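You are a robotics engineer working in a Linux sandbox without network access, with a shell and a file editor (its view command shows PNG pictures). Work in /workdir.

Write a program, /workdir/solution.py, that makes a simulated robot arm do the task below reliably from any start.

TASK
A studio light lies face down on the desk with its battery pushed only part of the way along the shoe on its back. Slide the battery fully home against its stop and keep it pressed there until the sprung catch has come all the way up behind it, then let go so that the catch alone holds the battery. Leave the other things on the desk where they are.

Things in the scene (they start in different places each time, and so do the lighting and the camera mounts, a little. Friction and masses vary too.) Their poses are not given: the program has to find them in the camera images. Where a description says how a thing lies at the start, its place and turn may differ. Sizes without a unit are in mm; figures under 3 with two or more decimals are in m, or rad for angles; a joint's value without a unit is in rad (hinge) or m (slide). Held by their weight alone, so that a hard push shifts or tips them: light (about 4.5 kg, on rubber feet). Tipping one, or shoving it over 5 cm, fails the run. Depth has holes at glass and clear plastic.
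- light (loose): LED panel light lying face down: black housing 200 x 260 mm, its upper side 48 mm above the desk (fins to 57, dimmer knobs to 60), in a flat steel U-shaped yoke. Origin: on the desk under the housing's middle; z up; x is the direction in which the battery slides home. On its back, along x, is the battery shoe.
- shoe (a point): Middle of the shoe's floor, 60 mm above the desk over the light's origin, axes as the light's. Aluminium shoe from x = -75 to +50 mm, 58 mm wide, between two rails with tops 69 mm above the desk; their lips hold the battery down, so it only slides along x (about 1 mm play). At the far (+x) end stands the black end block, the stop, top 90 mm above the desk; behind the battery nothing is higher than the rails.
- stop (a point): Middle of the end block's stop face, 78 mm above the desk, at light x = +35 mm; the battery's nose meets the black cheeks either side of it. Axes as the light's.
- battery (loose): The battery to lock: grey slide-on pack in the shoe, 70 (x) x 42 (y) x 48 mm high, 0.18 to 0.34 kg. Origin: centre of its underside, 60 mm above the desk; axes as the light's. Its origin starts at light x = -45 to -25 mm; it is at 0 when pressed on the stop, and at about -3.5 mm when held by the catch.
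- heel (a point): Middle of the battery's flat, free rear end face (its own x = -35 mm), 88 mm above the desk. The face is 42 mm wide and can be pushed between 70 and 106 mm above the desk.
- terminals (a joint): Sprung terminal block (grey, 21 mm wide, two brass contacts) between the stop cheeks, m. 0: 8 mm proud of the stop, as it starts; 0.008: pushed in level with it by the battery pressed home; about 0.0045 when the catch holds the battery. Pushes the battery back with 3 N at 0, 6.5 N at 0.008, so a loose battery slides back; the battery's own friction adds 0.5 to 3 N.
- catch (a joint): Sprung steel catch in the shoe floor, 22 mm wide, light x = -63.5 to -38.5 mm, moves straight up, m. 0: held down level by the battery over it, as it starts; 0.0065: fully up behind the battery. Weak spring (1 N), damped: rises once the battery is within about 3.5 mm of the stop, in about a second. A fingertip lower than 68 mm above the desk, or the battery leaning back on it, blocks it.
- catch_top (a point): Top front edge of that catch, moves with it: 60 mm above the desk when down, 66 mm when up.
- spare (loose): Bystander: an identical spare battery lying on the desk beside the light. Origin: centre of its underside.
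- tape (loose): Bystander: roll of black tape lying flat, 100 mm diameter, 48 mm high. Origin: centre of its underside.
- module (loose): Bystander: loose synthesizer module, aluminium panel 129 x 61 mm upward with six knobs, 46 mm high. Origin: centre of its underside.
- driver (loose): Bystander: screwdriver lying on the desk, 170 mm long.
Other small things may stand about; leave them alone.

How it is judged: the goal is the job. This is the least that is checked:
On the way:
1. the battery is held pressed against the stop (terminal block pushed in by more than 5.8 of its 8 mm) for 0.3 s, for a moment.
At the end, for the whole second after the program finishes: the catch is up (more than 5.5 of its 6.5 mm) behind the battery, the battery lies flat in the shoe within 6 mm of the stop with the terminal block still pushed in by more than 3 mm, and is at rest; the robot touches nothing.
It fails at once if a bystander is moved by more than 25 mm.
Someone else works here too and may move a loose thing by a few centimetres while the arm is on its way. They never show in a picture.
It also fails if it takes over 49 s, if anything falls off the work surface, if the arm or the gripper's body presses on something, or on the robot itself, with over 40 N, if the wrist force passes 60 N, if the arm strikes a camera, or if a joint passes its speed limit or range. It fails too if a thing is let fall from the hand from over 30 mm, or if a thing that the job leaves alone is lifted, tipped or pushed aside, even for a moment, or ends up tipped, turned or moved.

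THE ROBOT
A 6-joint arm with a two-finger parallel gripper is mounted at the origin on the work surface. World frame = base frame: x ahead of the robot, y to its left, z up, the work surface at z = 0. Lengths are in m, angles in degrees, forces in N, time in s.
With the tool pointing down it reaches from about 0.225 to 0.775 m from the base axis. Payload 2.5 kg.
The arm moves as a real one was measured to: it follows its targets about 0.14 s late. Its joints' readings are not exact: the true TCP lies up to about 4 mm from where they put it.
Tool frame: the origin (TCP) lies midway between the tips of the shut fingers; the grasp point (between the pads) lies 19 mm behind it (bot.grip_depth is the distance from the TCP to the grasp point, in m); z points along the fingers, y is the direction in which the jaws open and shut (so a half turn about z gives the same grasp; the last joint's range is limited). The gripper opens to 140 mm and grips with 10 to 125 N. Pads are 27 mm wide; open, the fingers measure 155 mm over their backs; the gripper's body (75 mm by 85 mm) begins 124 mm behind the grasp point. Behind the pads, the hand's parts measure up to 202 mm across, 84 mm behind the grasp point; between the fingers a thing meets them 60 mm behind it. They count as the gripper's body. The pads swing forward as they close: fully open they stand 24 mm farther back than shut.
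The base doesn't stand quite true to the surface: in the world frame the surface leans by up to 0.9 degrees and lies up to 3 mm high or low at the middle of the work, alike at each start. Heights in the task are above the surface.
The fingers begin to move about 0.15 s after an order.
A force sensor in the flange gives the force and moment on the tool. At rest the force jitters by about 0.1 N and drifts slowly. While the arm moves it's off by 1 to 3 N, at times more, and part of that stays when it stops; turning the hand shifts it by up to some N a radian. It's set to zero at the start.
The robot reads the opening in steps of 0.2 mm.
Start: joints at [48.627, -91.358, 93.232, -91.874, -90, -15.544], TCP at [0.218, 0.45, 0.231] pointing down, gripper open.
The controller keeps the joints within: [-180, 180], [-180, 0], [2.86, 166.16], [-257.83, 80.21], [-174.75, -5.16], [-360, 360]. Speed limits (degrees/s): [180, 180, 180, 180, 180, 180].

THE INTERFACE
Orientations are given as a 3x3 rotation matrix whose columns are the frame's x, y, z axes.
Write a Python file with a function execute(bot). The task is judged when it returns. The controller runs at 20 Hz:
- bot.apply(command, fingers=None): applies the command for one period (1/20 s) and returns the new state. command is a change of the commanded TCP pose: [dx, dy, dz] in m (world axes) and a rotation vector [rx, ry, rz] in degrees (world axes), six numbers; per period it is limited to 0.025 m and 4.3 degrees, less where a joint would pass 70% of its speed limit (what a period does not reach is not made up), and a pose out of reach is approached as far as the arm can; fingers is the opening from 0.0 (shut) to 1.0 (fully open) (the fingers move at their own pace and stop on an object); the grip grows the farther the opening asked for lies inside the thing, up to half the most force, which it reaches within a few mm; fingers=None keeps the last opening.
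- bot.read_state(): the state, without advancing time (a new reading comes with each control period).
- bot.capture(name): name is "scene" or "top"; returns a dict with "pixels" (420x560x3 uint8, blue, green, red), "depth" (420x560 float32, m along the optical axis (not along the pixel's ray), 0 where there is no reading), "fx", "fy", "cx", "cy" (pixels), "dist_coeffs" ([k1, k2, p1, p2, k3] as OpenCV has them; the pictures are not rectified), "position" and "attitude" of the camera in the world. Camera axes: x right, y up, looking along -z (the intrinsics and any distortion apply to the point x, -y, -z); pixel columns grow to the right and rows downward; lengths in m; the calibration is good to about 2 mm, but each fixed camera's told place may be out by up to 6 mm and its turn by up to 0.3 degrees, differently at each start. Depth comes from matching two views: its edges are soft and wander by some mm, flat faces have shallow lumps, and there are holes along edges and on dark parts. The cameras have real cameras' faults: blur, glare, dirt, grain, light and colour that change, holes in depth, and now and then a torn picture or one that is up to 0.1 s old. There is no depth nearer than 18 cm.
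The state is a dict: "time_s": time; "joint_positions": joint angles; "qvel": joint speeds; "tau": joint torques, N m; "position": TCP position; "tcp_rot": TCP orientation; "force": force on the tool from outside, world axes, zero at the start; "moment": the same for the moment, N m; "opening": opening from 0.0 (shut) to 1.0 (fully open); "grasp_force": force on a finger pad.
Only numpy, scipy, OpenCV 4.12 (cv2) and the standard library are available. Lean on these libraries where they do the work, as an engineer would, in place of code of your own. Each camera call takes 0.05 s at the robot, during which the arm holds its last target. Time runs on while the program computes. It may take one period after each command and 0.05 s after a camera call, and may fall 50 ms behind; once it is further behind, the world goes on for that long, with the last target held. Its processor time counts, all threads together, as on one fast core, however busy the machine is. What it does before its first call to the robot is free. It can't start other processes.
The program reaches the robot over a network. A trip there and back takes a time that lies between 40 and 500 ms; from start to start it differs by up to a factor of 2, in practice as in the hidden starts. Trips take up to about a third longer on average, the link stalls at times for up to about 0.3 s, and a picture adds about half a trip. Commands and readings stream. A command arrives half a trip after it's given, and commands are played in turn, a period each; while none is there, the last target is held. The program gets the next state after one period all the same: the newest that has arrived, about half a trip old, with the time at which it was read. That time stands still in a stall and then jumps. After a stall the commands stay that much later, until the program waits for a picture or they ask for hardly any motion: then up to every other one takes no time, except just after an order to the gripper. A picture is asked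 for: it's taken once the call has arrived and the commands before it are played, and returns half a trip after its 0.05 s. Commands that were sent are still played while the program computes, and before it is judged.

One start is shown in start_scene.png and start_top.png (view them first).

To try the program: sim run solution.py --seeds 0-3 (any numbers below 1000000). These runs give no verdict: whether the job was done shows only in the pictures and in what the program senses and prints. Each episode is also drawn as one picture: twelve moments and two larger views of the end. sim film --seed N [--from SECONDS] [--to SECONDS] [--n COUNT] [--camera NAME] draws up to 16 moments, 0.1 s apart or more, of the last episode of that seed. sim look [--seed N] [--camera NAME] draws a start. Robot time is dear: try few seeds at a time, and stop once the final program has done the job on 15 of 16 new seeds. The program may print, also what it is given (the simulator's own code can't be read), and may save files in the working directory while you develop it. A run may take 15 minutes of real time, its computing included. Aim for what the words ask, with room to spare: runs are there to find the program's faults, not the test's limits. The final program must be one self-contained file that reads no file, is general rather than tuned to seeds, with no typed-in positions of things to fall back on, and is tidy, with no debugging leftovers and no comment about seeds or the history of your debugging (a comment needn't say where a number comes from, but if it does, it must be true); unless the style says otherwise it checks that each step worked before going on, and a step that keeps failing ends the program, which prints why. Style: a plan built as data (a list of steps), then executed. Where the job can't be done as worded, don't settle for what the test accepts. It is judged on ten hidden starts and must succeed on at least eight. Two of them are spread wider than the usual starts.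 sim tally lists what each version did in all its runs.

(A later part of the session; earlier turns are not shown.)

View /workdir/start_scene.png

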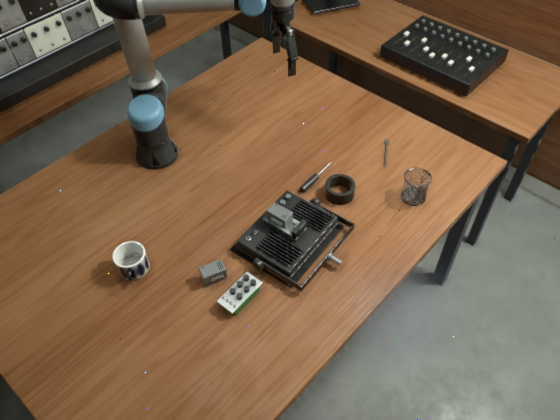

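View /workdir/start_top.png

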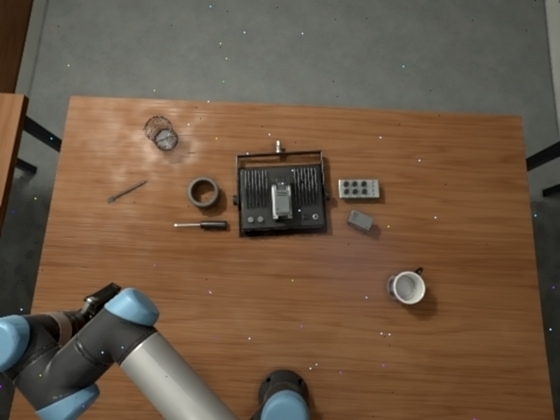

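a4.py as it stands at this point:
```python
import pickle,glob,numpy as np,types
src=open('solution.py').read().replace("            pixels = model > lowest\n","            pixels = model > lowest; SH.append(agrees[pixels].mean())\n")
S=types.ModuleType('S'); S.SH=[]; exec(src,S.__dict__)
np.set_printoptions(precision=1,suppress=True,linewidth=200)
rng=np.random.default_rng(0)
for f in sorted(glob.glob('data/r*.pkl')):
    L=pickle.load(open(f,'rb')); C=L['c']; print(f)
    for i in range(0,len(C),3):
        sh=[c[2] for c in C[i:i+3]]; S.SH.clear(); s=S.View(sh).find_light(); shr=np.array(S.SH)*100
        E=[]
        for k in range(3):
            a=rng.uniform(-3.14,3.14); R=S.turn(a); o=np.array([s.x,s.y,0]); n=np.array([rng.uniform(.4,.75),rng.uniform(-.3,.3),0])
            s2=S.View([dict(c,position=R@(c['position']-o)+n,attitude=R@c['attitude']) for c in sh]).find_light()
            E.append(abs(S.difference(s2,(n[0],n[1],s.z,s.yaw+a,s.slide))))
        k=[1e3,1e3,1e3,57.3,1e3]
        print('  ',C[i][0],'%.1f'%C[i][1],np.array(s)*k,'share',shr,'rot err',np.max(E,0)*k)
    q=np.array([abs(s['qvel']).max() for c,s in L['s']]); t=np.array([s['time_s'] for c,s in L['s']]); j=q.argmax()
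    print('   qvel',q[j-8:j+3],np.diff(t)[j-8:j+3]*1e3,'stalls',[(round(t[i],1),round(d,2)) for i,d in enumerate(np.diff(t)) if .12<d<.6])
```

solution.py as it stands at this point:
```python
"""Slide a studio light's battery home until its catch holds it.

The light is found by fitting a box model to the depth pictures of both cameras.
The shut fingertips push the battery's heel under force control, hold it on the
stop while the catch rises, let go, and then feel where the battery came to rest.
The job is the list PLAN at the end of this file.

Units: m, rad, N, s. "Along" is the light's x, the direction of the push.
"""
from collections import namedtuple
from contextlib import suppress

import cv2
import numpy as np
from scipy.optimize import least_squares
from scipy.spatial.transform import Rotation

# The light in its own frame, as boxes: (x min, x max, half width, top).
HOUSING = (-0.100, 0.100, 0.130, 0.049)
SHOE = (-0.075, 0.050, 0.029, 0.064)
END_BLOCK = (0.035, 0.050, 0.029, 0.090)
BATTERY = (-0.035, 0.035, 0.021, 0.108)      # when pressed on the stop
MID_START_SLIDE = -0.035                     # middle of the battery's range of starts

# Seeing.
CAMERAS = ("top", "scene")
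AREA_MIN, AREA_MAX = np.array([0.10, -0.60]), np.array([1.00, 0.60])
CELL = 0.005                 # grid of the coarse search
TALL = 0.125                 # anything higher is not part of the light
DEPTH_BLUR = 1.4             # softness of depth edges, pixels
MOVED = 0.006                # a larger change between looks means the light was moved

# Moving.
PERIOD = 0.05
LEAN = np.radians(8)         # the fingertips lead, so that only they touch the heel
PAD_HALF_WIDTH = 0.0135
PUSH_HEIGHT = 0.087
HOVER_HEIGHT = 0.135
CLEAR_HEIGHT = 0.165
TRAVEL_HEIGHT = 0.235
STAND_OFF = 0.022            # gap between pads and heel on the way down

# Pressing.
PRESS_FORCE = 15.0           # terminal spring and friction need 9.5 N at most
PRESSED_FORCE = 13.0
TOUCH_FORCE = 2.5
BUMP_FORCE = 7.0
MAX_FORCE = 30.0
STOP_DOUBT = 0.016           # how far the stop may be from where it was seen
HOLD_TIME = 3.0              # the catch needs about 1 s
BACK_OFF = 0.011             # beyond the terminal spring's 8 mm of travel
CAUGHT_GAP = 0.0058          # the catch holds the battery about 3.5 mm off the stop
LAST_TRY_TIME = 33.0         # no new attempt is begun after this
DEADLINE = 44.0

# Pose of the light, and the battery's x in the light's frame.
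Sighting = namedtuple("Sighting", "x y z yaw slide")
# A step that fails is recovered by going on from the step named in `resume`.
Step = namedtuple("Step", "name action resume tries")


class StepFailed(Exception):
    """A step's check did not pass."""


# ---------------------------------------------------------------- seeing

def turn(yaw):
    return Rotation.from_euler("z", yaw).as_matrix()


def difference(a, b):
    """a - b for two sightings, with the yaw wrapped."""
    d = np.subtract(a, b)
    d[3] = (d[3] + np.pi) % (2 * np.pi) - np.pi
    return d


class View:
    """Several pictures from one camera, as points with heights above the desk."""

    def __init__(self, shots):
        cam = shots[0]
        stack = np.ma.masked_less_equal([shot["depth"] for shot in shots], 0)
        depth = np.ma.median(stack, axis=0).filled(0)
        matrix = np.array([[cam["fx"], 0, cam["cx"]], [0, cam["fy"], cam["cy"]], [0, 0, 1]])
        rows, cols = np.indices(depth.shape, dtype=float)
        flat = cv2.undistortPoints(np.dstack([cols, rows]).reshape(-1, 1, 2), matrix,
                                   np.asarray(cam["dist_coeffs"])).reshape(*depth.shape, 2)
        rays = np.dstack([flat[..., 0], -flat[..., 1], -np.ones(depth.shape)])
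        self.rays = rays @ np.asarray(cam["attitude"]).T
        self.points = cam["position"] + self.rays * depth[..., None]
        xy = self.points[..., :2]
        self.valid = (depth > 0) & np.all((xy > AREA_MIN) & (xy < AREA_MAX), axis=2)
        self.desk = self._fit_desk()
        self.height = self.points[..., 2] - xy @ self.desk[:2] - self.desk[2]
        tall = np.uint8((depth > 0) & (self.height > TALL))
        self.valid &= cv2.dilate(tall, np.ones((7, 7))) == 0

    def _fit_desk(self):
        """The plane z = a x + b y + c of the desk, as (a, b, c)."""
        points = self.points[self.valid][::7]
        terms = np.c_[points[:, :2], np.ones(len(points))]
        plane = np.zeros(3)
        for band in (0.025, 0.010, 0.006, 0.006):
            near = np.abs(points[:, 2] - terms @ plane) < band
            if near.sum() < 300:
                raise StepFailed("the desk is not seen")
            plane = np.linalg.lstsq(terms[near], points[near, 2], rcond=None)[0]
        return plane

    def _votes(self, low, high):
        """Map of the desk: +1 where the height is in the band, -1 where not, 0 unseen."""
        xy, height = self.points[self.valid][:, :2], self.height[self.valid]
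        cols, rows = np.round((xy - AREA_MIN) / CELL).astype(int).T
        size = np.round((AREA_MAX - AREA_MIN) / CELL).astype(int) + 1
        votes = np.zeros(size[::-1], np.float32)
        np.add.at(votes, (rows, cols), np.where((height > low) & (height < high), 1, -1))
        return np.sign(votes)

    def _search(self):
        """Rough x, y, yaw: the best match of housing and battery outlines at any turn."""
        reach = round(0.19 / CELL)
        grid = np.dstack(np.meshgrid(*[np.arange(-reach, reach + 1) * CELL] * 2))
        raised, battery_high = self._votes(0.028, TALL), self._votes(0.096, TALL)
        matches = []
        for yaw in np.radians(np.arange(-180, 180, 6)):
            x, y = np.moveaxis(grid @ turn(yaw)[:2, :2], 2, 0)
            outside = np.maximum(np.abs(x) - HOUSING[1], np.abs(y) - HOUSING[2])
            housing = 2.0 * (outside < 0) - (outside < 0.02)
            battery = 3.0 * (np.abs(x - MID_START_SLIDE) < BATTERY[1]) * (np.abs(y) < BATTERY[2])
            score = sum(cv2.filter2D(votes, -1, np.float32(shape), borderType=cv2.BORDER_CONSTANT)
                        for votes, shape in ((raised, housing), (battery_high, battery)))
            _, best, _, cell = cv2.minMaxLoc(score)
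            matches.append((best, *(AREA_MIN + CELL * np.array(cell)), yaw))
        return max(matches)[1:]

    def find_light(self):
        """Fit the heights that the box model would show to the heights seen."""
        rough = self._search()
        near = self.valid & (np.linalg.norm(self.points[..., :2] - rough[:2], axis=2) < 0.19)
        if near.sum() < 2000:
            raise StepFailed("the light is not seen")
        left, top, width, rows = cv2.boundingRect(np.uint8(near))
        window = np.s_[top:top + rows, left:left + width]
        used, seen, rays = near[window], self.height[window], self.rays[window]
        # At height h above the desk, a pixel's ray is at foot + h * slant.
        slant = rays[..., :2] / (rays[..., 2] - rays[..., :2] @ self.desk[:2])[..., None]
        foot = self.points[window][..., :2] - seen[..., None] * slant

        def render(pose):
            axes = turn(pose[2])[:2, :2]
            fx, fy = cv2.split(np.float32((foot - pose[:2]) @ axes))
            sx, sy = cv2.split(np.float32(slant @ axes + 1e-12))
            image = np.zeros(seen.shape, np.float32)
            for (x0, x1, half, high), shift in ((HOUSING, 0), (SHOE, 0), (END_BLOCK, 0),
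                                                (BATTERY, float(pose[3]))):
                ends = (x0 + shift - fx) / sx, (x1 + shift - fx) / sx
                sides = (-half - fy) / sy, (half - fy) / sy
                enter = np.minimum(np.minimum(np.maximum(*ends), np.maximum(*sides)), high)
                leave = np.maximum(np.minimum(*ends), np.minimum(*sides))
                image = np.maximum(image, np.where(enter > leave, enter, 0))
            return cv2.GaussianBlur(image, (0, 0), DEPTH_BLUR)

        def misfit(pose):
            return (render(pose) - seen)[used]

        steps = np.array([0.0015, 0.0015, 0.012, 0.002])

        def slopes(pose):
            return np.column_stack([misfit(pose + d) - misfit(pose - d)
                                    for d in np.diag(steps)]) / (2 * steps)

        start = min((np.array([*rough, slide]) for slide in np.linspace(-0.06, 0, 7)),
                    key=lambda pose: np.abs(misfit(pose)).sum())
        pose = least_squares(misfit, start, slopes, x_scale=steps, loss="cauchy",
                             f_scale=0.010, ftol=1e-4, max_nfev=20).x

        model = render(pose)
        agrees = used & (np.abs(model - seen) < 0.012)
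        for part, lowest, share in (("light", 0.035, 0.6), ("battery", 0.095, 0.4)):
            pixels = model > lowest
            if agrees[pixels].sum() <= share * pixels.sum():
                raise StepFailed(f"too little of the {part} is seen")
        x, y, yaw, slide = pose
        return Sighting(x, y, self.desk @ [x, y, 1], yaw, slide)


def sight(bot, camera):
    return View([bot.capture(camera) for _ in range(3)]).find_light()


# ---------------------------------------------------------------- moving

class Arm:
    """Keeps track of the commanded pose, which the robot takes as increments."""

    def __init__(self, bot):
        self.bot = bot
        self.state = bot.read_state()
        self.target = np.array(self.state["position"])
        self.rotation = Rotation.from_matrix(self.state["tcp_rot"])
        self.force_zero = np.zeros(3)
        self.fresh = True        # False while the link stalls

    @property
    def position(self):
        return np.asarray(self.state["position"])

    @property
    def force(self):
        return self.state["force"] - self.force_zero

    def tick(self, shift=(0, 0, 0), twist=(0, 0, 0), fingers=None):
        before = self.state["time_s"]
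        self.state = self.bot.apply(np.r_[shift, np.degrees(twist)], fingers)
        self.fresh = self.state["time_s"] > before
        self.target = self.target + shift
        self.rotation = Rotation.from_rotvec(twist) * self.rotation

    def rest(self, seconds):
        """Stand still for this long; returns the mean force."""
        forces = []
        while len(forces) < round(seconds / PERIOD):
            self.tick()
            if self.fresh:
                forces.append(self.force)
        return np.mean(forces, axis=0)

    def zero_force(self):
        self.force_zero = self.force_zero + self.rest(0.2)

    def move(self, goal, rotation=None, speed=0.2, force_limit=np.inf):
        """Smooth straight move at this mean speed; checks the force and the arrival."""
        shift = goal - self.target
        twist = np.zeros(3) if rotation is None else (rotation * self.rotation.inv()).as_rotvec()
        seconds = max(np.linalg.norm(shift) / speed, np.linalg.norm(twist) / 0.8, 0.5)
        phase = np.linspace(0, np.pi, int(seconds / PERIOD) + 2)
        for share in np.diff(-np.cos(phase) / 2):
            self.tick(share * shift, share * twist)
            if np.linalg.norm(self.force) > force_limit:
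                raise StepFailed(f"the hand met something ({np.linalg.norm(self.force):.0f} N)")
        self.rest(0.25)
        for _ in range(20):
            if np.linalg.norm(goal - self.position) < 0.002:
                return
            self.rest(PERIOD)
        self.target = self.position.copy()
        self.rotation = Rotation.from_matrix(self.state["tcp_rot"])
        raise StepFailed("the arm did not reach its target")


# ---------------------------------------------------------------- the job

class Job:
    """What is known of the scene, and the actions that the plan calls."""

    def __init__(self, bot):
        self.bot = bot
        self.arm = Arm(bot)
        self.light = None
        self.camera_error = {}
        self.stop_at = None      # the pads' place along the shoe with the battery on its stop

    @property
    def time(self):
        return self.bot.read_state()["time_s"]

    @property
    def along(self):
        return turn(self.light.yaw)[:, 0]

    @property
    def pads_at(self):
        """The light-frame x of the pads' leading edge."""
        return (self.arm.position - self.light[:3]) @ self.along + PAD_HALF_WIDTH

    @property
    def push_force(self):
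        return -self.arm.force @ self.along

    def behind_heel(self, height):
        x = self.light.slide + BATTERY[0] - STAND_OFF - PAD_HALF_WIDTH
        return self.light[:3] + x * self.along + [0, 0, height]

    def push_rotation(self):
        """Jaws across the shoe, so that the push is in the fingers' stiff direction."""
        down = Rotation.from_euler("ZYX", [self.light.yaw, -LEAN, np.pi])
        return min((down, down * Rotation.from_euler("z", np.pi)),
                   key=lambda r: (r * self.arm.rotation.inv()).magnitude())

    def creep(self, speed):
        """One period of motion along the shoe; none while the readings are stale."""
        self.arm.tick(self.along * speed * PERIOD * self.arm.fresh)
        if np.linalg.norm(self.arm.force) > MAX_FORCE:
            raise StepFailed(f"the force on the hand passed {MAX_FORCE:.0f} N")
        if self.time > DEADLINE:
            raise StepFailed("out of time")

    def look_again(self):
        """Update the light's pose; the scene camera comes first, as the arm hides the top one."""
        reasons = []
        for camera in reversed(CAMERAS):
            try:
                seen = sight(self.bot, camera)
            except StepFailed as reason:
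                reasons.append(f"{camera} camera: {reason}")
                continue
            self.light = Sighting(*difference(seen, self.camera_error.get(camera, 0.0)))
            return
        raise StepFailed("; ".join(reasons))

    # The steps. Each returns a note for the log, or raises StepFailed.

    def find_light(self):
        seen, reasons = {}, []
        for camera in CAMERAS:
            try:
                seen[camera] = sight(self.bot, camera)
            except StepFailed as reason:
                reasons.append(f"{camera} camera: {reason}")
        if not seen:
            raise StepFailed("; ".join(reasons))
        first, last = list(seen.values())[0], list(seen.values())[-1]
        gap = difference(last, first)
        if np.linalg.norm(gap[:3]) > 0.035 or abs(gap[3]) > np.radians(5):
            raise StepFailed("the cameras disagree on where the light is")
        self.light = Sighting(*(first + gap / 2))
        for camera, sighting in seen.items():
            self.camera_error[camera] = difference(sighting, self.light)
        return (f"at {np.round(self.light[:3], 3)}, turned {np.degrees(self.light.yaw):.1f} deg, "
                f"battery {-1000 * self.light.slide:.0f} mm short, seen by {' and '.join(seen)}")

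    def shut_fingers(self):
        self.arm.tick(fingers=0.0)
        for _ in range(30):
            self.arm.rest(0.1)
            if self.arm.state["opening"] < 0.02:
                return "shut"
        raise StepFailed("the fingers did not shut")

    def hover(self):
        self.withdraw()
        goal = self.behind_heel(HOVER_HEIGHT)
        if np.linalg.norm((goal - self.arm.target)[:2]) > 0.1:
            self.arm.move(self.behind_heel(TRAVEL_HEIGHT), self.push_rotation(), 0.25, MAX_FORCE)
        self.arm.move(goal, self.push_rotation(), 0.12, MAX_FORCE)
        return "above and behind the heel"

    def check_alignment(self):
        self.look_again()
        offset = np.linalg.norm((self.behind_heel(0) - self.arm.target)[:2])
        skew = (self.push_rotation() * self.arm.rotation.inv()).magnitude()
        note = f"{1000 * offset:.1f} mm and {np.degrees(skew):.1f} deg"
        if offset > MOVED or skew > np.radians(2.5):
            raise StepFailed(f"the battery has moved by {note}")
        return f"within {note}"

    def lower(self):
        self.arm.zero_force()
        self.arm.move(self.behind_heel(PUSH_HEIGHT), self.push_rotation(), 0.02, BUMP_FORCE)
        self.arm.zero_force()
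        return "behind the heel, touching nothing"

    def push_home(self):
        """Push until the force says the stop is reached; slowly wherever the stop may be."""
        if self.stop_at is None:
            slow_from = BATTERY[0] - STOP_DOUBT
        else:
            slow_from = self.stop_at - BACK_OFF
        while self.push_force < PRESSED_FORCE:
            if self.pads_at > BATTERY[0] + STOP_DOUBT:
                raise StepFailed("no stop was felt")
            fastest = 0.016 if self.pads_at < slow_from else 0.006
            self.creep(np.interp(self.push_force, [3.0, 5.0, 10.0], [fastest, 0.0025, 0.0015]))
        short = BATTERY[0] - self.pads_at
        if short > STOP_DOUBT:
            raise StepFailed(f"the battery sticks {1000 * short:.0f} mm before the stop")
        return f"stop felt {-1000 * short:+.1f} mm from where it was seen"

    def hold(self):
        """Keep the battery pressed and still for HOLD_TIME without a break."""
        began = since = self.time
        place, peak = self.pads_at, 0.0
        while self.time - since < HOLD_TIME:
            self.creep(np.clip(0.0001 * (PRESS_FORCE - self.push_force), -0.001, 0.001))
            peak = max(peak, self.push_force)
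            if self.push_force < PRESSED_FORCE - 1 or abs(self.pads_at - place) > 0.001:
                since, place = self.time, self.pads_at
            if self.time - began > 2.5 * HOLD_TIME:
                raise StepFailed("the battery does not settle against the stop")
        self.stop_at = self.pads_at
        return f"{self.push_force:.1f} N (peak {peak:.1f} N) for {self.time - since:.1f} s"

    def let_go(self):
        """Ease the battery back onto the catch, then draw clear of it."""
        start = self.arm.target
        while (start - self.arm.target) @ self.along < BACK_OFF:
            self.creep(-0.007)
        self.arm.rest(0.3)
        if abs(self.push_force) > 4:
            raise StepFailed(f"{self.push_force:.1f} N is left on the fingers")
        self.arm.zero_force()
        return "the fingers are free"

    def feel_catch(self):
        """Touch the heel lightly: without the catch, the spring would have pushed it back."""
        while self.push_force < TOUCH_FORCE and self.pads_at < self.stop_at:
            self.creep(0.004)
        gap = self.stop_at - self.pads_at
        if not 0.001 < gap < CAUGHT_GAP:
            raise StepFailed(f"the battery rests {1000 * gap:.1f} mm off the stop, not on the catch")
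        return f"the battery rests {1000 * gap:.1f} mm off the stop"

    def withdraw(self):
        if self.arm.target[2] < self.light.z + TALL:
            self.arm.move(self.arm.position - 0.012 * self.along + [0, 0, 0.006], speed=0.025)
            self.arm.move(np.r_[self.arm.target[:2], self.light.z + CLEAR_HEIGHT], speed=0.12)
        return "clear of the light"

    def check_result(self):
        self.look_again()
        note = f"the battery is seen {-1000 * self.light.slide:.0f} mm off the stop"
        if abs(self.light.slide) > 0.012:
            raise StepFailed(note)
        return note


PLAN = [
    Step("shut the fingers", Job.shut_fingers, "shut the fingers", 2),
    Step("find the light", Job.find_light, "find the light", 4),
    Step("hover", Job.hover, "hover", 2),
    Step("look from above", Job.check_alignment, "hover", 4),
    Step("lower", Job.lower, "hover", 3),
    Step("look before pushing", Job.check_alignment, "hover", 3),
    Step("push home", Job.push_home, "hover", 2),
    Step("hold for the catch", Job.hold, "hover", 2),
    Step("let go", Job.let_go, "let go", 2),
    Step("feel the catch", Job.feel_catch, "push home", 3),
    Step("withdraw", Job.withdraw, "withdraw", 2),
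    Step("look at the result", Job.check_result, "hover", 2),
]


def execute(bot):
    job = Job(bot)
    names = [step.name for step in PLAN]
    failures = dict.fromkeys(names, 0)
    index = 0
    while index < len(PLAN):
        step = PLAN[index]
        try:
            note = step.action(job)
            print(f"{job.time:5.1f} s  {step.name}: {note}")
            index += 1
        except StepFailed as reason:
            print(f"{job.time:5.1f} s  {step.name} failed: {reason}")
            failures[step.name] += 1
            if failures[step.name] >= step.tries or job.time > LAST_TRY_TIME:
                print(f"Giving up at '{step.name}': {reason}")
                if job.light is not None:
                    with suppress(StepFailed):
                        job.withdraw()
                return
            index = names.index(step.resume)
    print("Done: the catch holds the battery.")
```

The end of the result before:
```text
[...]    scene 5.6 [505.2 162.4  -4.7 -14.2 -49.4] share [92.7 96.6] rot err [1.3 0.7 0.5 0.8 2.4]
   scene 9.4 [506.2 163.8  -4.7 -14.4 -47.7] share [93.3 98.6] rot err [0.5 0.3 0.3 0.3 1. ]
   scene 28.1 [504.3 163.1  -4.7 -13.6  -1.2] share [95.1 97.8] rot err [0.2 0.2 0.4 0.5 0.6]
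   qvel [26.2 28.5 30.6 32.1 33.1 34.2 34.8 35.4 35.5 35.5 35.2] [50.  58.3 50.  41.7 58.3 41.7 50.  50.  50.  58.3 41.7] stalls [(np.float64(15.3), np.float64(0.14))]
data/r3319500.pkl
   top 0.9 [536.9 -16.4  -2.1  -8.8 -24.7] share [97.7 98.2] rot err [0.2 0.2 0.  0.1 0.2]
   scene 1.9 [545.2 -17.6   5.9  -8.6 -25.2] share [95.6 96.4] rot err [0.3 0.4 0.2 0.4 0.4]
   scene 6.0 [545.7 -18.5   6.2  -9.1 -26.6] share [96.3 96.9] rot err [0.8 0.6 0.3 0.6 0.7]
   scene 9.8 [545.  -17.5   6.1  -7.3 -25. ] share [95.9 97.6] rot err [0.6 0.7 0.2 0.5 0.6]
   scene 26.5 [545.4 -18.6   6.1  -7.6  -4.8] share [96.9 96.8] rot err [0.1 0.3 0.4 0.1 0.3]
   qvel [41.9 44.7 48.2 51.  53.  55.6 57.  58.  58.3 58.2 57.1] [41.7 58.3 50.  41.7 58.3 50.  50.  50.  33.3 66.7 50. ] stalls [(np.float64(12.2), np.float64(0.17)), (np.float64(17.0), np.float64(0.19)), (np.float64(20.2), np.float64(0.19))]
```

```bash
cd /workdir; python - <<'E'
s=open('solution.py').read()
def r(a,b):
    global s
    assert s.count(a)==1,a
    s=s.replace(a,b)
r('''        return min((down, down * Rotation.from_euler("z", np.pi)),
                   key=lambda r: (r * self.arm.rotation.inv()).magnitude())
''','''        # Of the two equivalent turns, take the one that asks less of the last joint.
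        swing = np.arctan2(self.light.y, self.light.x) - np.arctan2(*self.arm.target[[1, 0]])
        carried = Rotation.from_euler("z", swing) * self.arm.rotation
        return min((down, down * Rotation.from_euler("z", np.pi)),
                   key=lambda r: (r * carried.inv()).magnitude())
''')
r("self.push_rotation(), 0.25, MAX_FORCE","self.push_rotation(), 0.22, MAX_FORCE")
r('''        self.look_again()
        offset =''','''        before = self.light
        self.look_again()
        offset =''')
r("np.radians(2.5)","np.radians(4)")
r("MOVED = 0.006 ","MOVED = 0.007 ")
r('''        return f"within {note}"''','''        self.light = Sighting(*(before + difference(self.light, before) / 2))
        return f"within {note}"''')
r("STOP_DOUBT = 0.016           # how far the stop may be from where it was seen\n","STOP_DOUBT = 0.016           # how much nearer than seen the stop may be\nOVERRUN = 0.024              # how much farther than seen it is felt for\n")
r("BATTERY[0] + STOP_DOUBT","BATTERY[0] + OVERRUN")
open('solution.py','w').write(s)
E
cat solution.py > dev.py; cat >> dev.py <<'E'
def _f(j):
    n=Job.find_light(j); j.light=j.light._replace(x=j.light.x+.03,y=j.light.y-.025,yaw=j.light.yaw+.15); return n
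PLAN[1]=PLAN[1]._replace(action=_f)
_n=[]
def _g(j):
    n=Job.feel_catch(j); _n.append(1)
    if len(_n)==1: raise StepFailed('INJECTED '+n)
    return n
PLAN[9]=PLAN[9]._replace(action=_g)
E
sim run dev.py --seeds 0; sim film --seed 0 --from 30 --n 4
```

```text
seed 0: ran (40.18 s, 2.04 s of it while the program computed)
  peaks (forces smoothed over 0.04 s; joint_speed as a share of its limit): {'wrist_N': 17.94, 'joint_speed': 0.2}
  printed:
      0.8 s  shut the fingers: shut
      2.3 s  find the light: at [0.682 0.062 0.003], turned -33.1 deg, battery 26 mm short, seen by top and scene
      6.2 s  hover: above and behind the heel
      7.0 s  look from above failed: the battery has moved by 45.0 mm and 9.0 deg
      7.8 s  hover: above and behind the heel
      8.5 s  look from above: within 1.1 mm and 0.2 deg
     11.6 s  lower: behind the heel, touching nothing
     12.4 s  look before pushing: within 1.4 mm and 0.4 deg
     19.9 s  push home: stop felt +1.6 mm from where it was seen
     22.9 s  hold for the catch: 15.0 N (peak 15.4 N) for 3.0 s
     25.2 s  let go: the fingers are free
     27.1 s  feel the catch failed: INJECTED the battery rests 3.6 mm off the stop
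     29.6 s  push home: stop felt +1.6 mm from where it was seen
     32.6 s  hold for the catch: 15.0 N (peak 15.3 N) for 3.0 s
     34.7 s  let go: the fingers are free
     36.4 s  feel the catch: the battery rests 4.0 mm off the stop
     38.1 s  withdraw: clear of the light
     38.9 s  look at the result failed: the battery is seen 15 mm off the stop
    Giving up at 'look at the result': the battery is seen 15 mm off the stop
seed 0 drawn, picture: /workdir/pics/film_10_0.png
1 run
picture: /workdir/pics/part_0_0.png
```

View /workdir/pics/film_10_0.png

```bash
cd /workdir; cat tail.py >> dev.py; sed -i "s/^    finally:/    finally:\n        b=B(); [print(sight(b,'scene')) for _ in range(4)]/" dev.py; sim run dev.py --seeds 0 | tail -12
```

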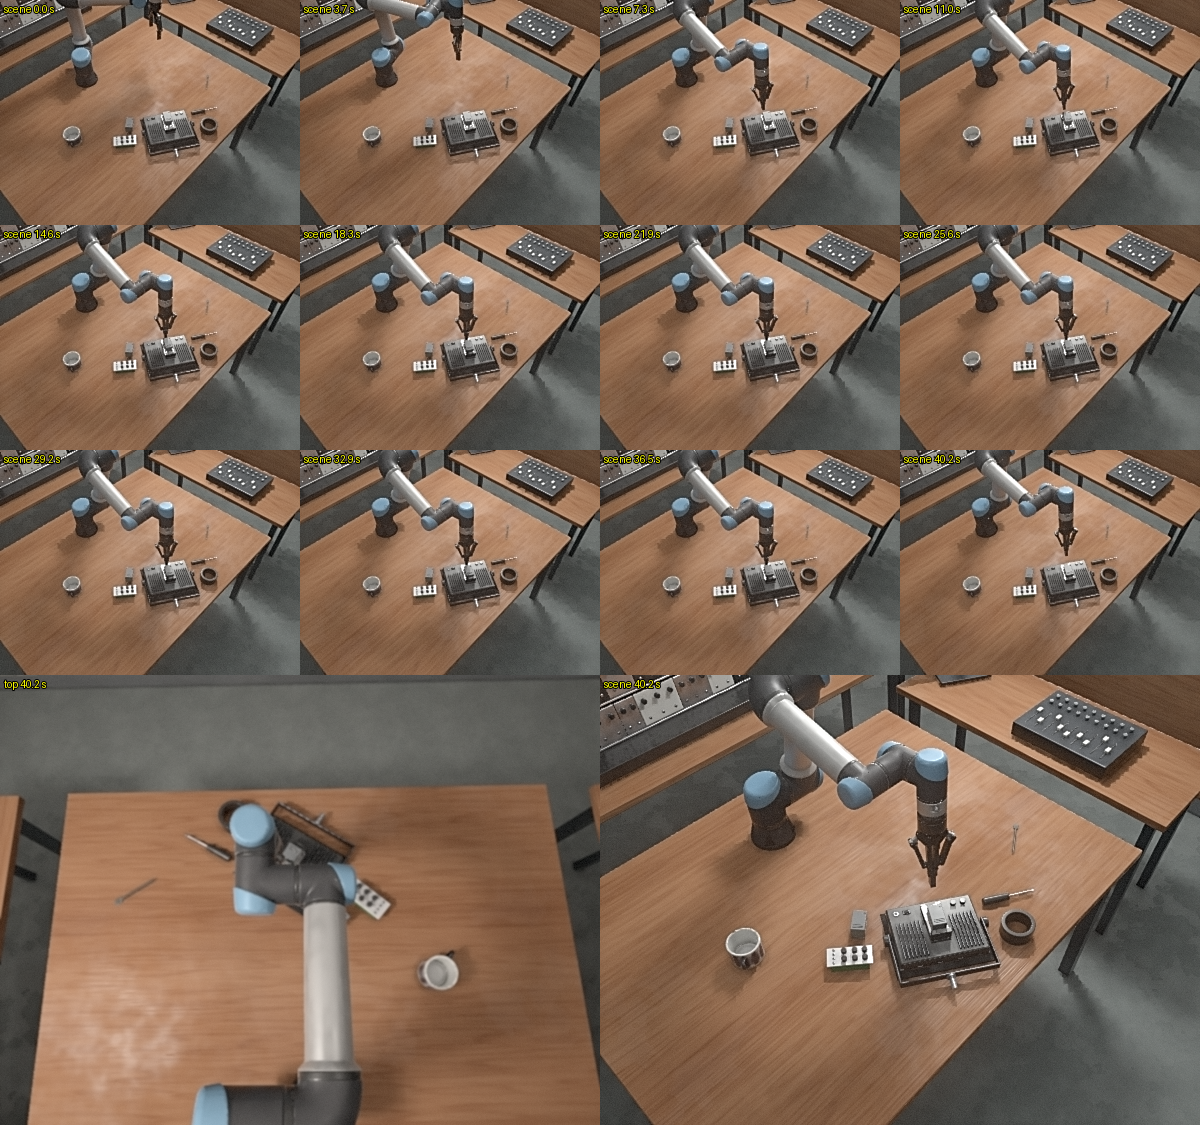

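```text
     35.1 s  let go: the fingers are free
     36.7 s  feel the catch: the battery rests 4.1 mm off the stop
     38.5 s  withdraw: clear of the light
     39.2 s  look at the result failed: the battery is seen 13 mm off the stop
    Giving up at 'look at the result': the battery is seen 13 mm off the stop
    Sighting(x=np.float64(0.6793003879036051), y=np.float64(0.06221042229873384), z=np.float64(0.008185388548283132), yaw=np.float64(2.5663332472140947), slide=np.float64(-0.013123528478472682))
    Sighting(x=np.float64(0.6803680939811609), y=np.float64(0.06194984675681912), z=np.float64(0.007886182281620791), yaw=np.float64(-0.5756831119610006), slide=np.float64(-0.003293590512183095))
    Sighting(x=np.float64(0.6793063628363308), y=np.float64(0.06274886171434618), z=np.float64(0.008074235760560069), yaw=np.float64(-0.5772262731795478), slide=np.float64(-0.00316681666247968))
    Sighting(x=np.float64(0.6795478616002671), y=np.float64(0.06168992247562383), z=np.float64(0.008098452105943139), yaw=np.float64(2.5742250828746704), slide=np.float64(-0.012435151263741194))
    log 3115588
seed 0 drawn, picture: /workdir/pics/film_11_0.png
1 run
```

```bash
cd /workdir; python - <<'E'
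s=open('solution.py').read()
def r(a,b):
    global s
    assert s.count(a)==1,a
    s=s.replace(a,b)
r('''    def find_light(self):
        """Fit the heights that the box model would show to the heights seen."""
''','''    def find_light(self, last_yaw=None):
        """Fit the heights that the box model would show to the heights seen.

        The outline is alike after a half turn. The better fit decides between the two,
        or the yaw at which the light was last seen, if there is one.
        """
''')
a=s.index("        start = min((np.array([*rough"); b=s.index("        model = render(pose)\n")
s=s[:a]+'''        def refine(yaw):
            starts = [np.array([*rough[:2], yaw, slide]) for slide in np.linspace(-0.06, 0, 7)]
            start = min(starts, key=lambda pose: np.abs(misfit(pose)).sum())
            return least_squares(misfit, start, slopes, x_scale=steps, loss="cauchy",
                                 f_scale=0.010, ftol=1e-4, max_nfev=20)

        fits = [refine(yaw) for yaw in (rough[2], rough[2] - np.copysign(np.pi, rough[2]))
                if last_yaw is None or np.cos(yaw - last_yaw) >= 0]
        fits = [fit for fit in fits if fit.x[3] < SLIDE_DOUBT]    # none beyond the stop
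        if not fits:
            raise StepFailed("no battery is seen in the shoe")
        pose = min(fits, key=lambda fit: fit.cost).x

'''+s[b:]
r('''def sight(bot, camera):
    return View([bot.capture(camera) for _ in range(3)]).find_light()''','''def sight(bot, camera, last_yaw=None):
    return View([bot.capture(camera) for _ in range(3)]).find_light(last_yaw)''')
r("                seen = sight(self.bot, camera)","                seen = sight(self.bot, camera, self.light.yaw)")
r("abs(self.light.slide) > 0.012","abs(self.light.slide) > SLIDE_DOUBT")
r("MOVED = ","SLIDE_DOUBT = 0.012          # a battery that is home is seen within this of the stop\nMOVED = ")
open('solution.py','w').write(s)
E
cat > a5.py <<'E'
import pickle,glob,numpy as np,types
src=open('solution.py').read().replace("        fits = [fit for fit in fits if","        print('     ',[(round(f.cost,4),round(f.x[3]*1e3)) for f in fits],end='')\n        fits = [fit for fit in fits if")
S=types.ModuleType('S'); exec(src,S.__dict__)
np.set_printoptions(precision=1,suppress=True,linewidth=200,legacy='1.25')
for f in sorted(glob.glob('data/r*.pkl')):
    C=pickle.load(open(f,'rb'))['c']; print(f)
    for i in range(0,len(C),3):
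        s=S.View([c[2] for c in C[i:i+3]]).find_light(None if i<6 else s.yaw); print(C[i][0],np.array(s)*[1e3,1e3,1e3,57.3,1e3])
E
python a5.py
```

```text
data/r2923065.pkl
      [(0.1279, -38), (0.18, -3)]top [551.3 194.2  -1.8 -18.8 -37.7]
      [(0.1768, -40), (0.1942, 41)]scene [548.7 205.7  -4.  -18.4 -40.4]
      [(0.1671, -41)]scene [548.1 204.4  -4.1 -18.2 -41. ]
      [(0.1798, -42)]scene [548.5 204.5  -3.9 -19.3 -41.7]
      [(0.1776, -8)]scene [549.6 203.4  -4.  -18.2  -7.6]
data/r2933892.pkl
      [(0.1224, -37), (0.1693, -2)]top [555.3  62.1  -4.8  30.1 -36.6]
      [(0.1559, -40), (0.1672, 40)]scene [561.3  53.7  -7.3  29.5 -39.7]
      [(0.1488, -38)]scene [561.1  54.1  -7.1  29.7 -37.7]
      [(0.1632, -39)]scene [561.2  52.5  -7.1  29.4 -38.6]
      [(0.1434, -5)]scene [561.2  53.1  -7.2  30.1  -4.7]
data/r2959490.pkl
      [(0.117, -33), (0.1619, -1)]top [584.8 115.2 -10.3 -28.9 -33.1]
      [(0.1602, -33), (0.1747, 34)]scene [579.7 110.5   1.8 -27.8 -33.4]
      [(0.1681, -34)]scene [580.3 109.9   2.2 -28.2 -33.6]
      [(0.1877, -35)]scene [579.9 109.7   2.2 -27.8 -34.8]
      [(0.1727, -5)]scene [579.3 109.7   2.1 -28.5  -4.6]
data/r3050514.pkl
      [(0.131, -42), (0.1912, 1)]top [508.3 168.3   2.4 -14.6 -42.2]
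      [(0.1609, -49), (0.1769, 49)]scene [505.1 163.5  -4.7 -15.  -49. ]
      [(0.1643, -49)]scene [505.2 162.4  -4.7 -14.2 -49.4]
      [(0.1739, -48)]scene [506.2 163.8  -4.7 -14.4 -47.7]
      [(0.1552, -1)]scene [504.3 163.1  -4.7 -13.6  -1.2]
data/r3115588.pkl
      [(0.1267, -28), (0.1596, 2)]top [684.6  60.3  -2.2 -33.5 -27.5]
      [(0.6458, -27), (0.6775, -13)]scene [679.6  62.7   7.8 -32.7 -26.7]
      [(0.6305, -28)]scene [678.6  63.5   8.  -32.2 -27.7]
      [(0.63, -26)]scene [679.3  63.3   8.1 -32.9 -26.1]
      [(0.6483, -27)]scene [679.7  63.3   8.2 -33.3 -26.7]
      [(0.5792, 0)]scene [679.7  62.6   8.1 -33.   -0.1]
      [(0.5635, -3)]scene [679.8  62.4   8.2 -32.7  -2.5]
      [(0.6342, -3)]scene [680.4  61.9   7.9 -33.   -3.3]
      [(0.6235, -3)]scene [679.3  62.7   8.1 -33.1  -3.2]
      [(0.609, -3)]scene [679.9  62.1   8.1 -32.2  -3.1]
data/r3319500.pkl
      [(0.13, -25), (0.144, 26)]top [536.9 -16.4  -2.1  -8.8 -24.7]
      [(0.203, -25), (0.2218, 26)]scene [545.2 -17.6   5.9  -8.6 -25.2]
      [(0.1927, -27)]scene [545.7 -18.5   6.2  -9.1 -26.6]
      [(0.2097, -25)]scene [545.  -17.5   6.1  -7.3 -25. ]
      [(0.1879, -5)]scene [545.4 -18.6   6.1  -7.6  -4.8]
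```

```bash
cd /workdir; python - <<'E'
s=open('solution.py').read()
a="        self.valid &= cv2.dilate(tall, np.ones((7, 7))) == 0\n"
s=s.replace(a,a+"        self.valid &= self.height > -0.03    # leaves out the floor under the desk\n")
open('solution.py','w').write(s)
E
python a5.py | grep -A6 3115588; sim run solution.py --seeds 100-103
```

```text
data/r3115588.pkl
      [(0.1267, -28), (0.1596, 2)]top [684.6  60.3  -2.2 -33.5 -27.5]
      [(0.1734, -27), (0.2048, -13)]scene [679.6  62.7   7.8 -32.7 -26.6]
      [(0.1748, -28)]scene [678.6  63.5   8.  -32.2 -27.7]
      [(0.174, -26)]scene [679.3  63.3   8.1 -32.9 -26.1]
      [(0.1842, -27)]scene [679.7  63.3   8.2 -33.3 -26.7]
      [(0.1728, 0)]scene [679.7  62.8   8.1 -33.   -0.4]
seed 100: ran (28.87 s, 1.74 s of it while the program computed)
  peaks (forces smoothed over 0.04 s; joint_speed as a share of its limit): {'wrist_N': 17.66, 'joint_speed': 0.22}
  printed:
      0.8 s  shut the fingers: shut
      2.3 s  find the light: at [ 0.623 -0.    -0.001], turned -31.0 deg, battery 23 mm short, seen by top and scene
      6.0 s  hover: above and behind the heel
      6.7 s  look from above: within 0.5 mm and 0.1 deg
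      9.8 s  lower: behind the heel, touching nothing
     10.5 s  look before pushing: within 1.5 mm and 0.1 deg
     18.3 s  push home: stop felt +2.0 mm from where it was seen
     21.3 s  hold for the catch: 15.2 N (peak 15.7 N) for 3.0 s
     23.4 s  let go: the fingers are free
     25.1 s  feel the catch: the battery rests 3.9 mm off the stop
     26.9 s  withdraw: clear of the light
     27.6 s  look at the result: the battery is seen 2 mm off the stop
    Done: the catch holds the battery.
seed 101: ran (30.53 s, 1.77 s of it while the program computed)
  peaks (forces smoothed over 0.04 s; joint_speed as a share of its limit): {'wrist_N': 16.74, 'joint_speed': 0.28}
  printed:
      0.8 s  shut the fingers: shut
      2.5 s  find the light: at [ 0.625 -0.038 -0.004], turned 6.2 deg, battery 38 mm short, seen by top and scene
      6.5 s  hover: above and behind the heel
      7.3 s  look from above: within 0.3 mm and 0.3 deg
     10.3 s  lower: behind the heel, touching nothing
     11.1 s  look before pushing: within 0.8 mm and 0.5 deg
     19.8 s  push home: stop felt +4.3 mm from where it was seen
     22.8 s  hold for the catch: 15.3 N (peak 15.7 N) for 3.0 s
     24.9 s  let go: the fingers are free
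     26.7 s  feel the catch: the battery rests 3.8 mm off the stop
     28.5 s  withdraw: clear of the light
     29.2 s  look at the result: the battery is seen 4 mm off the stop
    Done: the catch holds the battery.
seed 102: ran (29.2 s, 1.76 s of it while the program computed)
  peaks (forces smoothed over 0.04 s; joint_speed as a share of its limit): {'wrist_N': 19.28, 'joint_speed': 0.27}
  printed:
      0.8 s  shut the fingers: shut
      2.4 s  find the light: at [0.522 0.032 0.001], turned -13.7 deg, battery 32 mm short, seen by top and scene
      5.8 s  hover: above and behind the heel
      6.5 s  look from above: within 1.9 mm and 0.8 deg
      9.6 s  lower: behind the heel, touching nothing
     10.3 s  look before pushing: within 0.5 mm and 0.0 deg
     18.5 s  push home: stop felt +3.6 mm from where it was seen
     21.5 s  hold for the catch: 14.7 N (peak 16.7 N) for 3.0 s
     23.6 s  let go: the fingers are free
     25.4 s  feel the catch: the battery rests 4.0 mm off the stop
     27.1 s  withdraw: clear of the light
     27.9 s  look at the result: the battery is seen 3 mm off the stop
    Done: the catch holds the battery.
seed 103: ran (29.27 s, 1.77 s of it while the program computed)
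  peaks (forces smoothed over 0.04 s; joint_speed as a share of its limit): {'wrist_N': 15.44, 'joint_speed': 0.41}
  printed:
      0.8 s  shut the fingers: shut
      2.4 s  find the light: at [ 0.454 -0.167 -0.005], turned 23.2 deg, battery 28 mm short, seen by top and scene
      6.9 s  hover: above and behind the heel
      7.6 s  look from above: within 4.7 mm and 1.0 deg
     10.7 s  lower: behind the heel, touching nothing
     11.4 s  look before pushing: within 1.2 mm and 0.1 deg
     18.8 s  push home: stop felt +2.1 mm from where it was seen
     21.8 s  hold for the catch: 15.0 N (peak 15.3 N) for 3.0 s
     23.9 s  let go: the fingers are free
     25.5 s  feel the catch: the battery rests 4.2 mm off the stop
     27.2 s  withdraw: clear of the light
     27.9 s  look at the result: the battery is seen 2 mm off the stop
    Done: the catch holds the battery.
seed 100 drawn, picture: /workdir/pics/film_15_100.png
seed 101 drawn, picture: /workdir/pics/film_15_101.png
seed 102 drawn, picture: /workdir/pics/film_15_102.png
seed 103 drawn, picture: /workdir/pics/film_15_103.png
4 run
```

```bash
cd /workdir; sim run solution.py --seeds 104-109 | grep -vE "shut the fingers:|hover:|lower:|let go:|withdraw:"
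```

```text
seed 104: ran (29.3 s, 1.72 s of it while the program computed)
  peaks (forces smoothed over 0.04 s; joint_speed as a share of its limit): {'wrist_N': 18.48, 'joint_speed': 0.25}
  printed:
      2.4 s  find the light: at [ 0.504  0.038 -0.002], turned -25.6 deg, battery 35 mm short, seen by top and scene
      6.4 s  look from above: within 3.0 mm and 0.4 deg
     10.2 s  look before pushing: within 2.0 mm and 0.2 deg
     18.6 s  push home: stop felt +1.6 mm from where it was seen
     21.6 s  hold for the catch: 15.0 N (peak 16.0 N) for 3.0 s
     25.5 s  feel the catch: the battery rests 3.9 mm off the stop
     28.0 s  look at the result: the battery is seen 4 mm off the stop
    Done: the catch holds the battery.
seed 105: ran (29.01 s, 1.67 s of it while the program computed)
  peaks (forces smoothed over 0.04 s; joint_speed as a share of its limit): {'wrist_N': 17.32, 'joint_speed': 0.24}
  printed:
      2.4 s  find the light: at [ 0.617  0.092 -0.004], turned 0.6 deg, battery 36 mm short, seen by top and scene
      6.6 s  look from above: within 1.4 mm and 1.1 deg
     10.3 s  look before pushing: within 2.2 mm and 0.1 deg
     18.2 s  push home: stop felt +1.4 mm from where it was seen
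     21.2 s  hold for the catch: 15.0 N (peak 15.7 N) for 3.0 s
     25.2 s  feel the catch: the battery rests 3.8 mm off the stop
     27.7 s  look at the result: the battery is seen 5 mm off the stop
    Done: the catch holds the battery.
seed 106: ran (30.04 s, 1.73 s of it while the program computed)
  peaks (forces smoothed over 0.04 s; joint_speed as a share of its limit): {'wrist_N': 17.09, 'joint_speed': 0.27}
  printed:
      2.6 s  find the light: at [ 0.635 -0.131 -0.   ], turned -2.4 deg, battery 25 mm short, seen by top and scene
      7.8 s  look from above: within 2.0 mm and 0.1 deg
     11.6 s  look before pushing: within 1.0 mm and 0.1 deg
     19.3 s  push home: stop felt +4.5 mm from where it was seen
     22.3 s  hold for the catch: 15.2 N (peak 16.0 N) for 3.0 s
     26.1 s  feel the catch: the battery rests 4.0 mm off the stop
     28.7 s  look at the result: the battery is seen 3 mm off the stop
    Done: the catch holds the battery.
seed 107: ran (30.09 s, 1.74 s of it while the program computed)
  peaks (forces smoothed over 0.04 s; joint_speed as a share of its limit): {'wrist_N': 17.35, 'joint_speed': 0.27}
  printed:
      2.4 s  find the light: at [ 0.655 -0.104 -0.005], turned 16.1 deg, battery 33 mm short, seen by top and scene
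      7.6 s  look from above: within 0.8 mm and 0.2 deg
     11.4 s  look before pushing: within 2.5 mm and 0.0 deg
     19.5 s  push home: stop felt +3.6 mm from where it was seen
     22.5 s  hold for the catch: 14.9 N (peak 16.1 N) for 3.0 s
     26.3 s  feel the catch: the battery rests 3.7 mm off the stop
     28.8 s  look at the result: the battery is seen 4 mm off the stop
    Done: the catch holds the battery.
seed 108: ran (29.66 s, 1.77 s of it while the program computed)
  peaks (forces smoothed over 0.04 s; joint_speed as a share of its limit): {'wrist_N': 17.31, 'joint_speed': 0.22}
  printed:
      2.4 s  find the light: at [ 0.611  0.122 -0.   ], turned -10.0 deg, battery 39 mm short, seen by top and scene
      6.5 s  look from above: within 0.4 mm and 0.1 deg
     10.4 s  look before pushing: within 3.5 mm and 0.6 deg
     18.9 s  push home: stop felt +3.4 mm from where it was seen
     21.9 s  hold for the catch: 14.8 N (peak 15.4 N) for 3.0 s
     25.8 s  feel the catch: the battery rests 3.9 mm off the stop
     28.3 s  look at the result: the battery is seen 3 mm off the stop
    Done: the catch holds the battery.
seed 109: ran (27.69 s, 1.71 s of it while the program computed)
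  peaks (forces smoothed over 0.04 s; joint_speed as a share of its limit): {'wrist_N': 17.93, 'joint_speed': 0.2}
  printed:
      2.2 s  find the light: at [0.502 0.174 0.003], turned -11.6 deg, battery 32 mm short, seen by top and scene
      6.0 s  look from above: within 1.1 mm and 0.3 deg
      9.7 s  look before pushing: within 0.7 mm and 0.2 deg
     17.1 s  push home: stop felt +0.9 mm from where it was seen
     20.1 s  hold for the catch: 14.9 N (peak 15.3 N) for 3.0 s
     23.9 s  feel the catch: the battery rests 4.0 mm off the stop
     26.4 s  look at the result: the battery is seen 3 mm off the stop
    Done: the catch holds the battery.
seed 104 drawn, picture: /workdir/pics/film_21_104.png
seed 105 drawn, picture: /workdir/pics/film_21_105.png
seed 106 drawn, picture: /workdir/pics/film_21_106.png
seed 107 drawn, picture: /workdir/pics/film_21_107.png
seed 108 drawn, picture: /workdir/pics/film_21_108.png
seed 109 drawn, picture: /workdir/pics/film_21_109.png
6 run
```

```bash
cd /workdir; sim run solution.py --seeds 110-115 | grep -vE "shut the fingers:|hover:|lower:|let go:|withdraw:"; sim tally
python - <<'E'
import cv2,glob,numpy as np
T=[]
for s in range(100,116):
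    im=cv2.imread(glob.glob(f'pics/film_*_{s}.png')[0])
    a=cv2.resize(im[:225,:300],(600,450),interpolation=cv2.INTER_CUBIC); b=im[675:,600:]
    T.append(np.hstack([a[130:360,170:430],b[130:360,170:430]]))
cv2.imwrite('v.png',np.vstack([np.hstack(T[i:i+4]) for i in range(0,16,4)]))
E
```

View /workdir/v.png

```text
seed 110: ran (30.16 s, 1.71 s of it while the program computed)
  peaks (forces smoothed over 0.04 s; joint_speed as a share of its limit): {'wrist_N': 17.63, 'joint_speed': 0.25}
  printed:
      2.3 s  find the light: at [ 0.598  0.071 -0.008], turned 0.9 deg, battery 37 mm short, seen by top and scene
      6.5 s  look from above: within 1.1 mm and 0.7 deg
     10.2 s  look before pushing: within 1.8 mm and 0.4 deg
     19.2 s  push home: stop felt +6.0 mm from where it was seen
     22.2 s  hold for the catch: 15.2 N (peak 16.4 N) for 3.0 s
     26.1 s  feel the catch: the battery rests 4.1 mm off the stop
     28.8 s  look at the result: the battery is seen 3 mm off the stop
    Done: the catch holds the battery.
seed 111: ran (29.5 s, 1.74 s of it while the program computed)
  peaks (forces smoothed over 0.04 s; joint_speed as a share of its limit): {'wrist_N': 17.79, 'joint_speed': 0.4}
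  printed:
      2.3 s  find the light: at [ 0.463 -0.176 -0.005], turned 10.9 deg, battery 26 mm short, seen by top and scene
      7.5 s  look from above: within 2.5 mm and 0.7 deg
     11.3 s  look before pushing: within 1.1 mm and 0.6 deg
     18.9 s  push home: stop felt +4.1 mm from where it was seen
     21.9 s  hold for the catch: 14.9 N (peak 16.0 N) for 3.0 s
     25.7 s  feel the catch: the battery rests 4.0 mm off the stop
     28.2 s  look at the result: the battery is seen 3 mm off the stop
    Done: the catch holds the battery.
seed 112: ran (29.27 s, 1.72 s of it while the program computed)
  peaks (forces smoothed over 0.04 s; joint_speed as a share of its limit): {'wrist_N': 18.71, 'joint_speed': 0.21}
  printed:
      2.3 s  find the light: at [ 0.518  0.082 -0.001], turned -33.1 deg, battery 44 mm short, seen by top and scene
      6.4 s  look from above: within 1.8 mm and 1.3 deg
     10.2 s  look before pushing: within 0.7 mm and 0.6 deg
     18.8 s  push home: stop felt +1.8 mm from where it was seen
     21.8 s  hold for the catch: 15.0 N (peak 15.7 N) for 3.0 s
     25.5 s  feel the catch: the battery rests 4.3 mm off the stop
     28.0 s  look at the result: the battery is seen 1 mm off the stop
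    Done: the catch holds the battery.
seed 113: ran (29.02 s, 1.72 s of it while the program computed)
  peaks (forces smoothed over 0.04 s; joint_speed as a share of its limit): {'wrist_N': 16.86, 'joint_speed': 0.33}
  printed:
      2.4 s  find the light: at [ 0.513 -0.045  0.001], turned 8.5 deg, battery 34 mm short, seen by top and scene
      6.9 s  look from above: within 2.8 mm and 0.1 deg
     10.7 s  look before pushing: within 1.9 mm and 0.7 deg
     18.4 s  push home: stop felt +3.0 mm from where it was seen
     21.4 s  hold for the catch: 14.9 N (peak 15.6 N) for 3.0 s
     25.2 s  feel the catch: the battery rests 3.9 mm off the stop
     27.7 s  look at the result: the battery is seen 3 mm off the stop
    Done: the catch holds the battery.
seed 114: ran (29.66 s, 1.8 s of it while the program computed)
  peaks (forces smoothed over 0.04 s; joint_speed as a share of its limit): {'wrist_N': 15.58, 'joint_speed': 0.33}
  printed:
      2.3 s  find the light: at [ 0.571 -0.204  0.004], turned 14.6 deg, battery 31 mm short, seen by top and scene
      7.7 s  look from above: within 1.3 mm and 0.1 deg
     11.4 s  look before pushing: within 1.3 mm and 0.2 deg
     19.3 s  push home: stop felt +4.7 mm from where it was seen
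     22.3 s  hold for the catch: 15.4 N (peak 15.5 N) for 3.0 s
     25.9 s  feel the catch: the battery rests 4.2 mm off the stop
     28.3 s  look at the result: the battery is seen 2 mm off the stop
    Done: the catch holds the battery.
seed 115: ran (30.85 s, 1.76 s of it while the program computed)
  peaks (forces smoothed over 0.04 s; joint_speed as a share of its limit): {'wrist_N': 15.61, 'joint_speed': 0.27}
  printed:
      2.4 s  find the light: at [ 0.66  -0.038 -0.01 ], turned 21.9 deg, battery 44 mm short, seen by top and scene
      7.4 s  look from above: within 2.2 mm and 0.3 deg
     11.2 s  look before pushing: within 2.4 mm and 0.9 deg
     20.4 s  push home: stop felt +6.2 mm from where it was seen
     23.4 s  hold for the catch: 15.0 N (peak 15.4 N) for 3.0 s
     27.1 s  feel the catch: the battery rests 4.2 mm off the stop
     29.5 s  look at the result: the battery is seen 4 mm off the stop
    Done: the catch holds the battery.
seed 110 drawn, picture: /workdir/pics/film_27_110.png
seed 111 drawn, picture: /workdir/pics/film_27_111.png
seed 112 drawn, picture: /workdir/pics/film_27_112.png
seed 113 drawn, picture: /workdir/pics/film_27_113.png
seed 114 drawn, picture: /workdir/pics/film_27_114.png
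seed 115 drawn, picture: /workdir/pics/film_27_115.png
6 run
version 1, grab.py: 4 runs, on seeds 0-3; peak wrist force 0 N, highest fall 0 mm, largest shift of a thing to be left alone 0 mm
version 2, dev.py: 1 runs, on seeds 1; peak wrist force 16 N, highest fall 0 mm, largest shift of a thing to be left alone 0 mm
version 3, dev.py: 4 runs, on seeds 4-7; peak wrist force 18 N, highest fall 0 mm, largest shift of a thing to be left alone 0 mm
version 4, dev.py: 1 runs, on seeds 0; peak wrist force 18 N, highest fall 0 mm, largest shift of a thing to be left alone 0 mm
version 5, dev.py: 1 runs, on seeds 0; peak wrist force 18 N, highest fall 0 mm, largest shift of a thing to be left alone 0 mm
version 6, solution.py as it stands: 16 runs, on seeds 100-115; peak wrist force 19 N, highest fall 0 mm, largest shift of a thing to be left alone 0 mm
```

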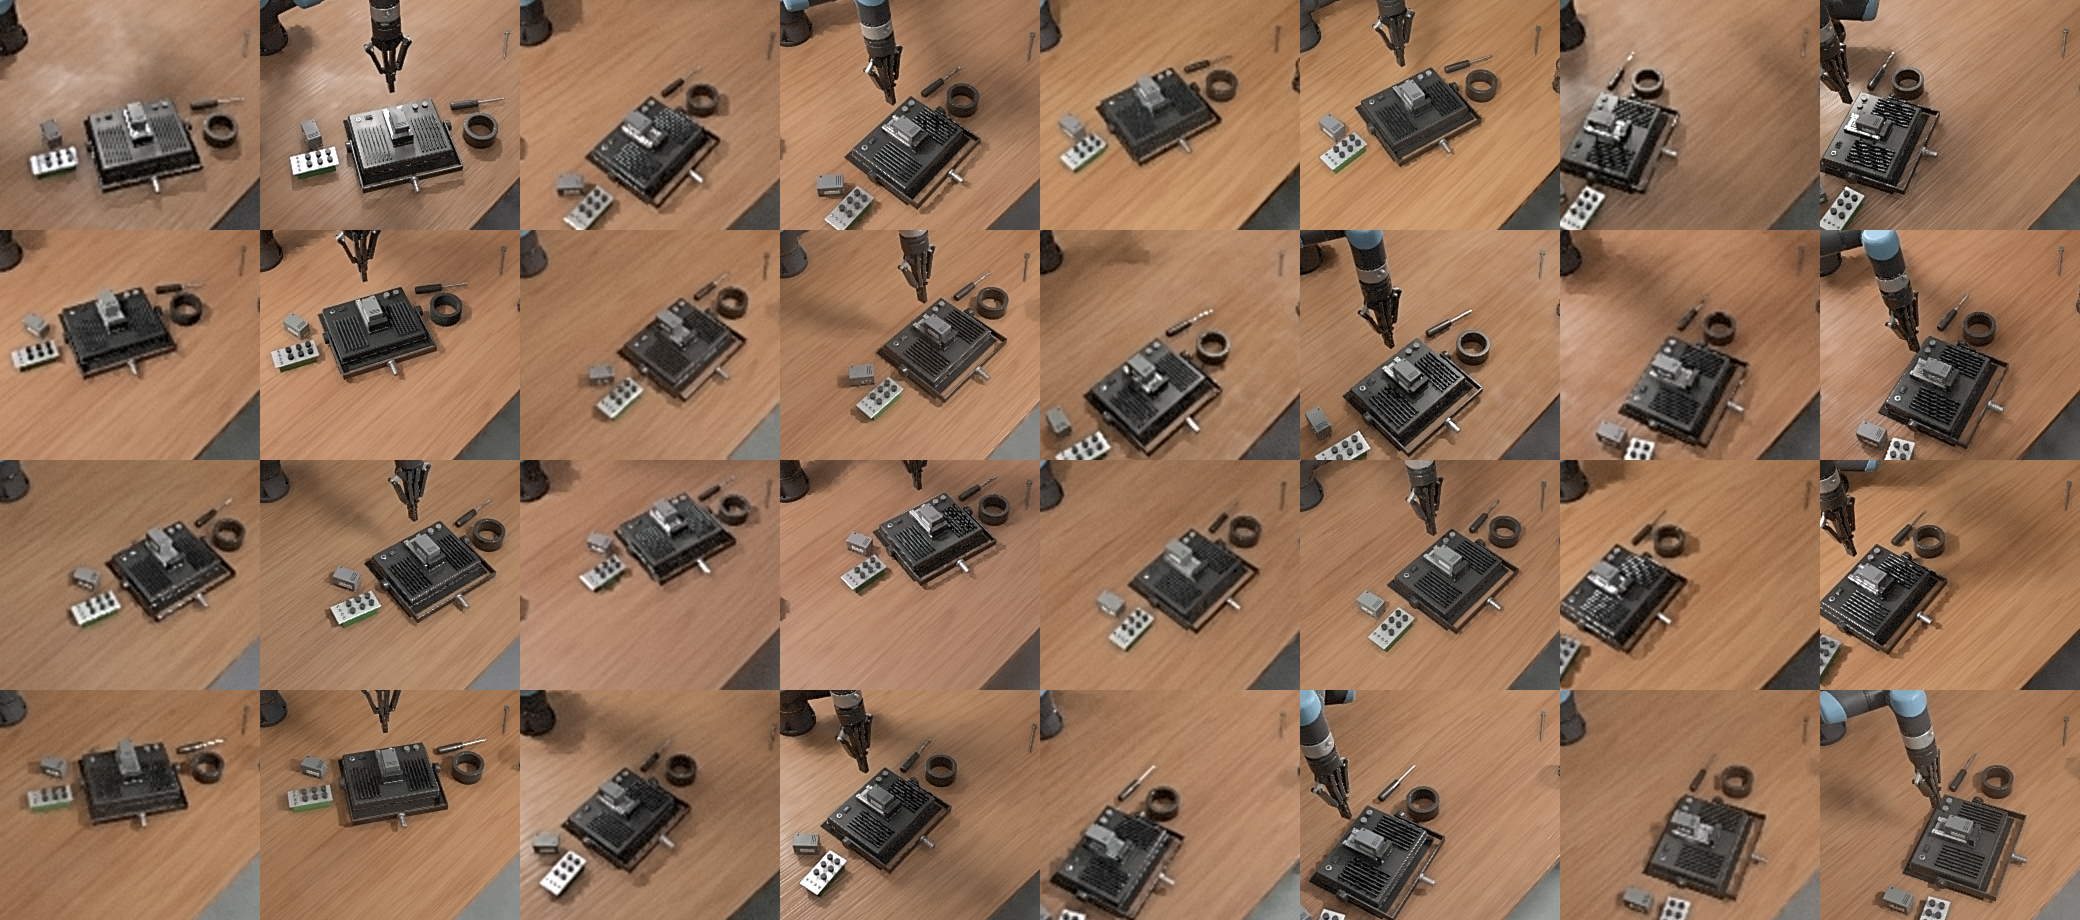

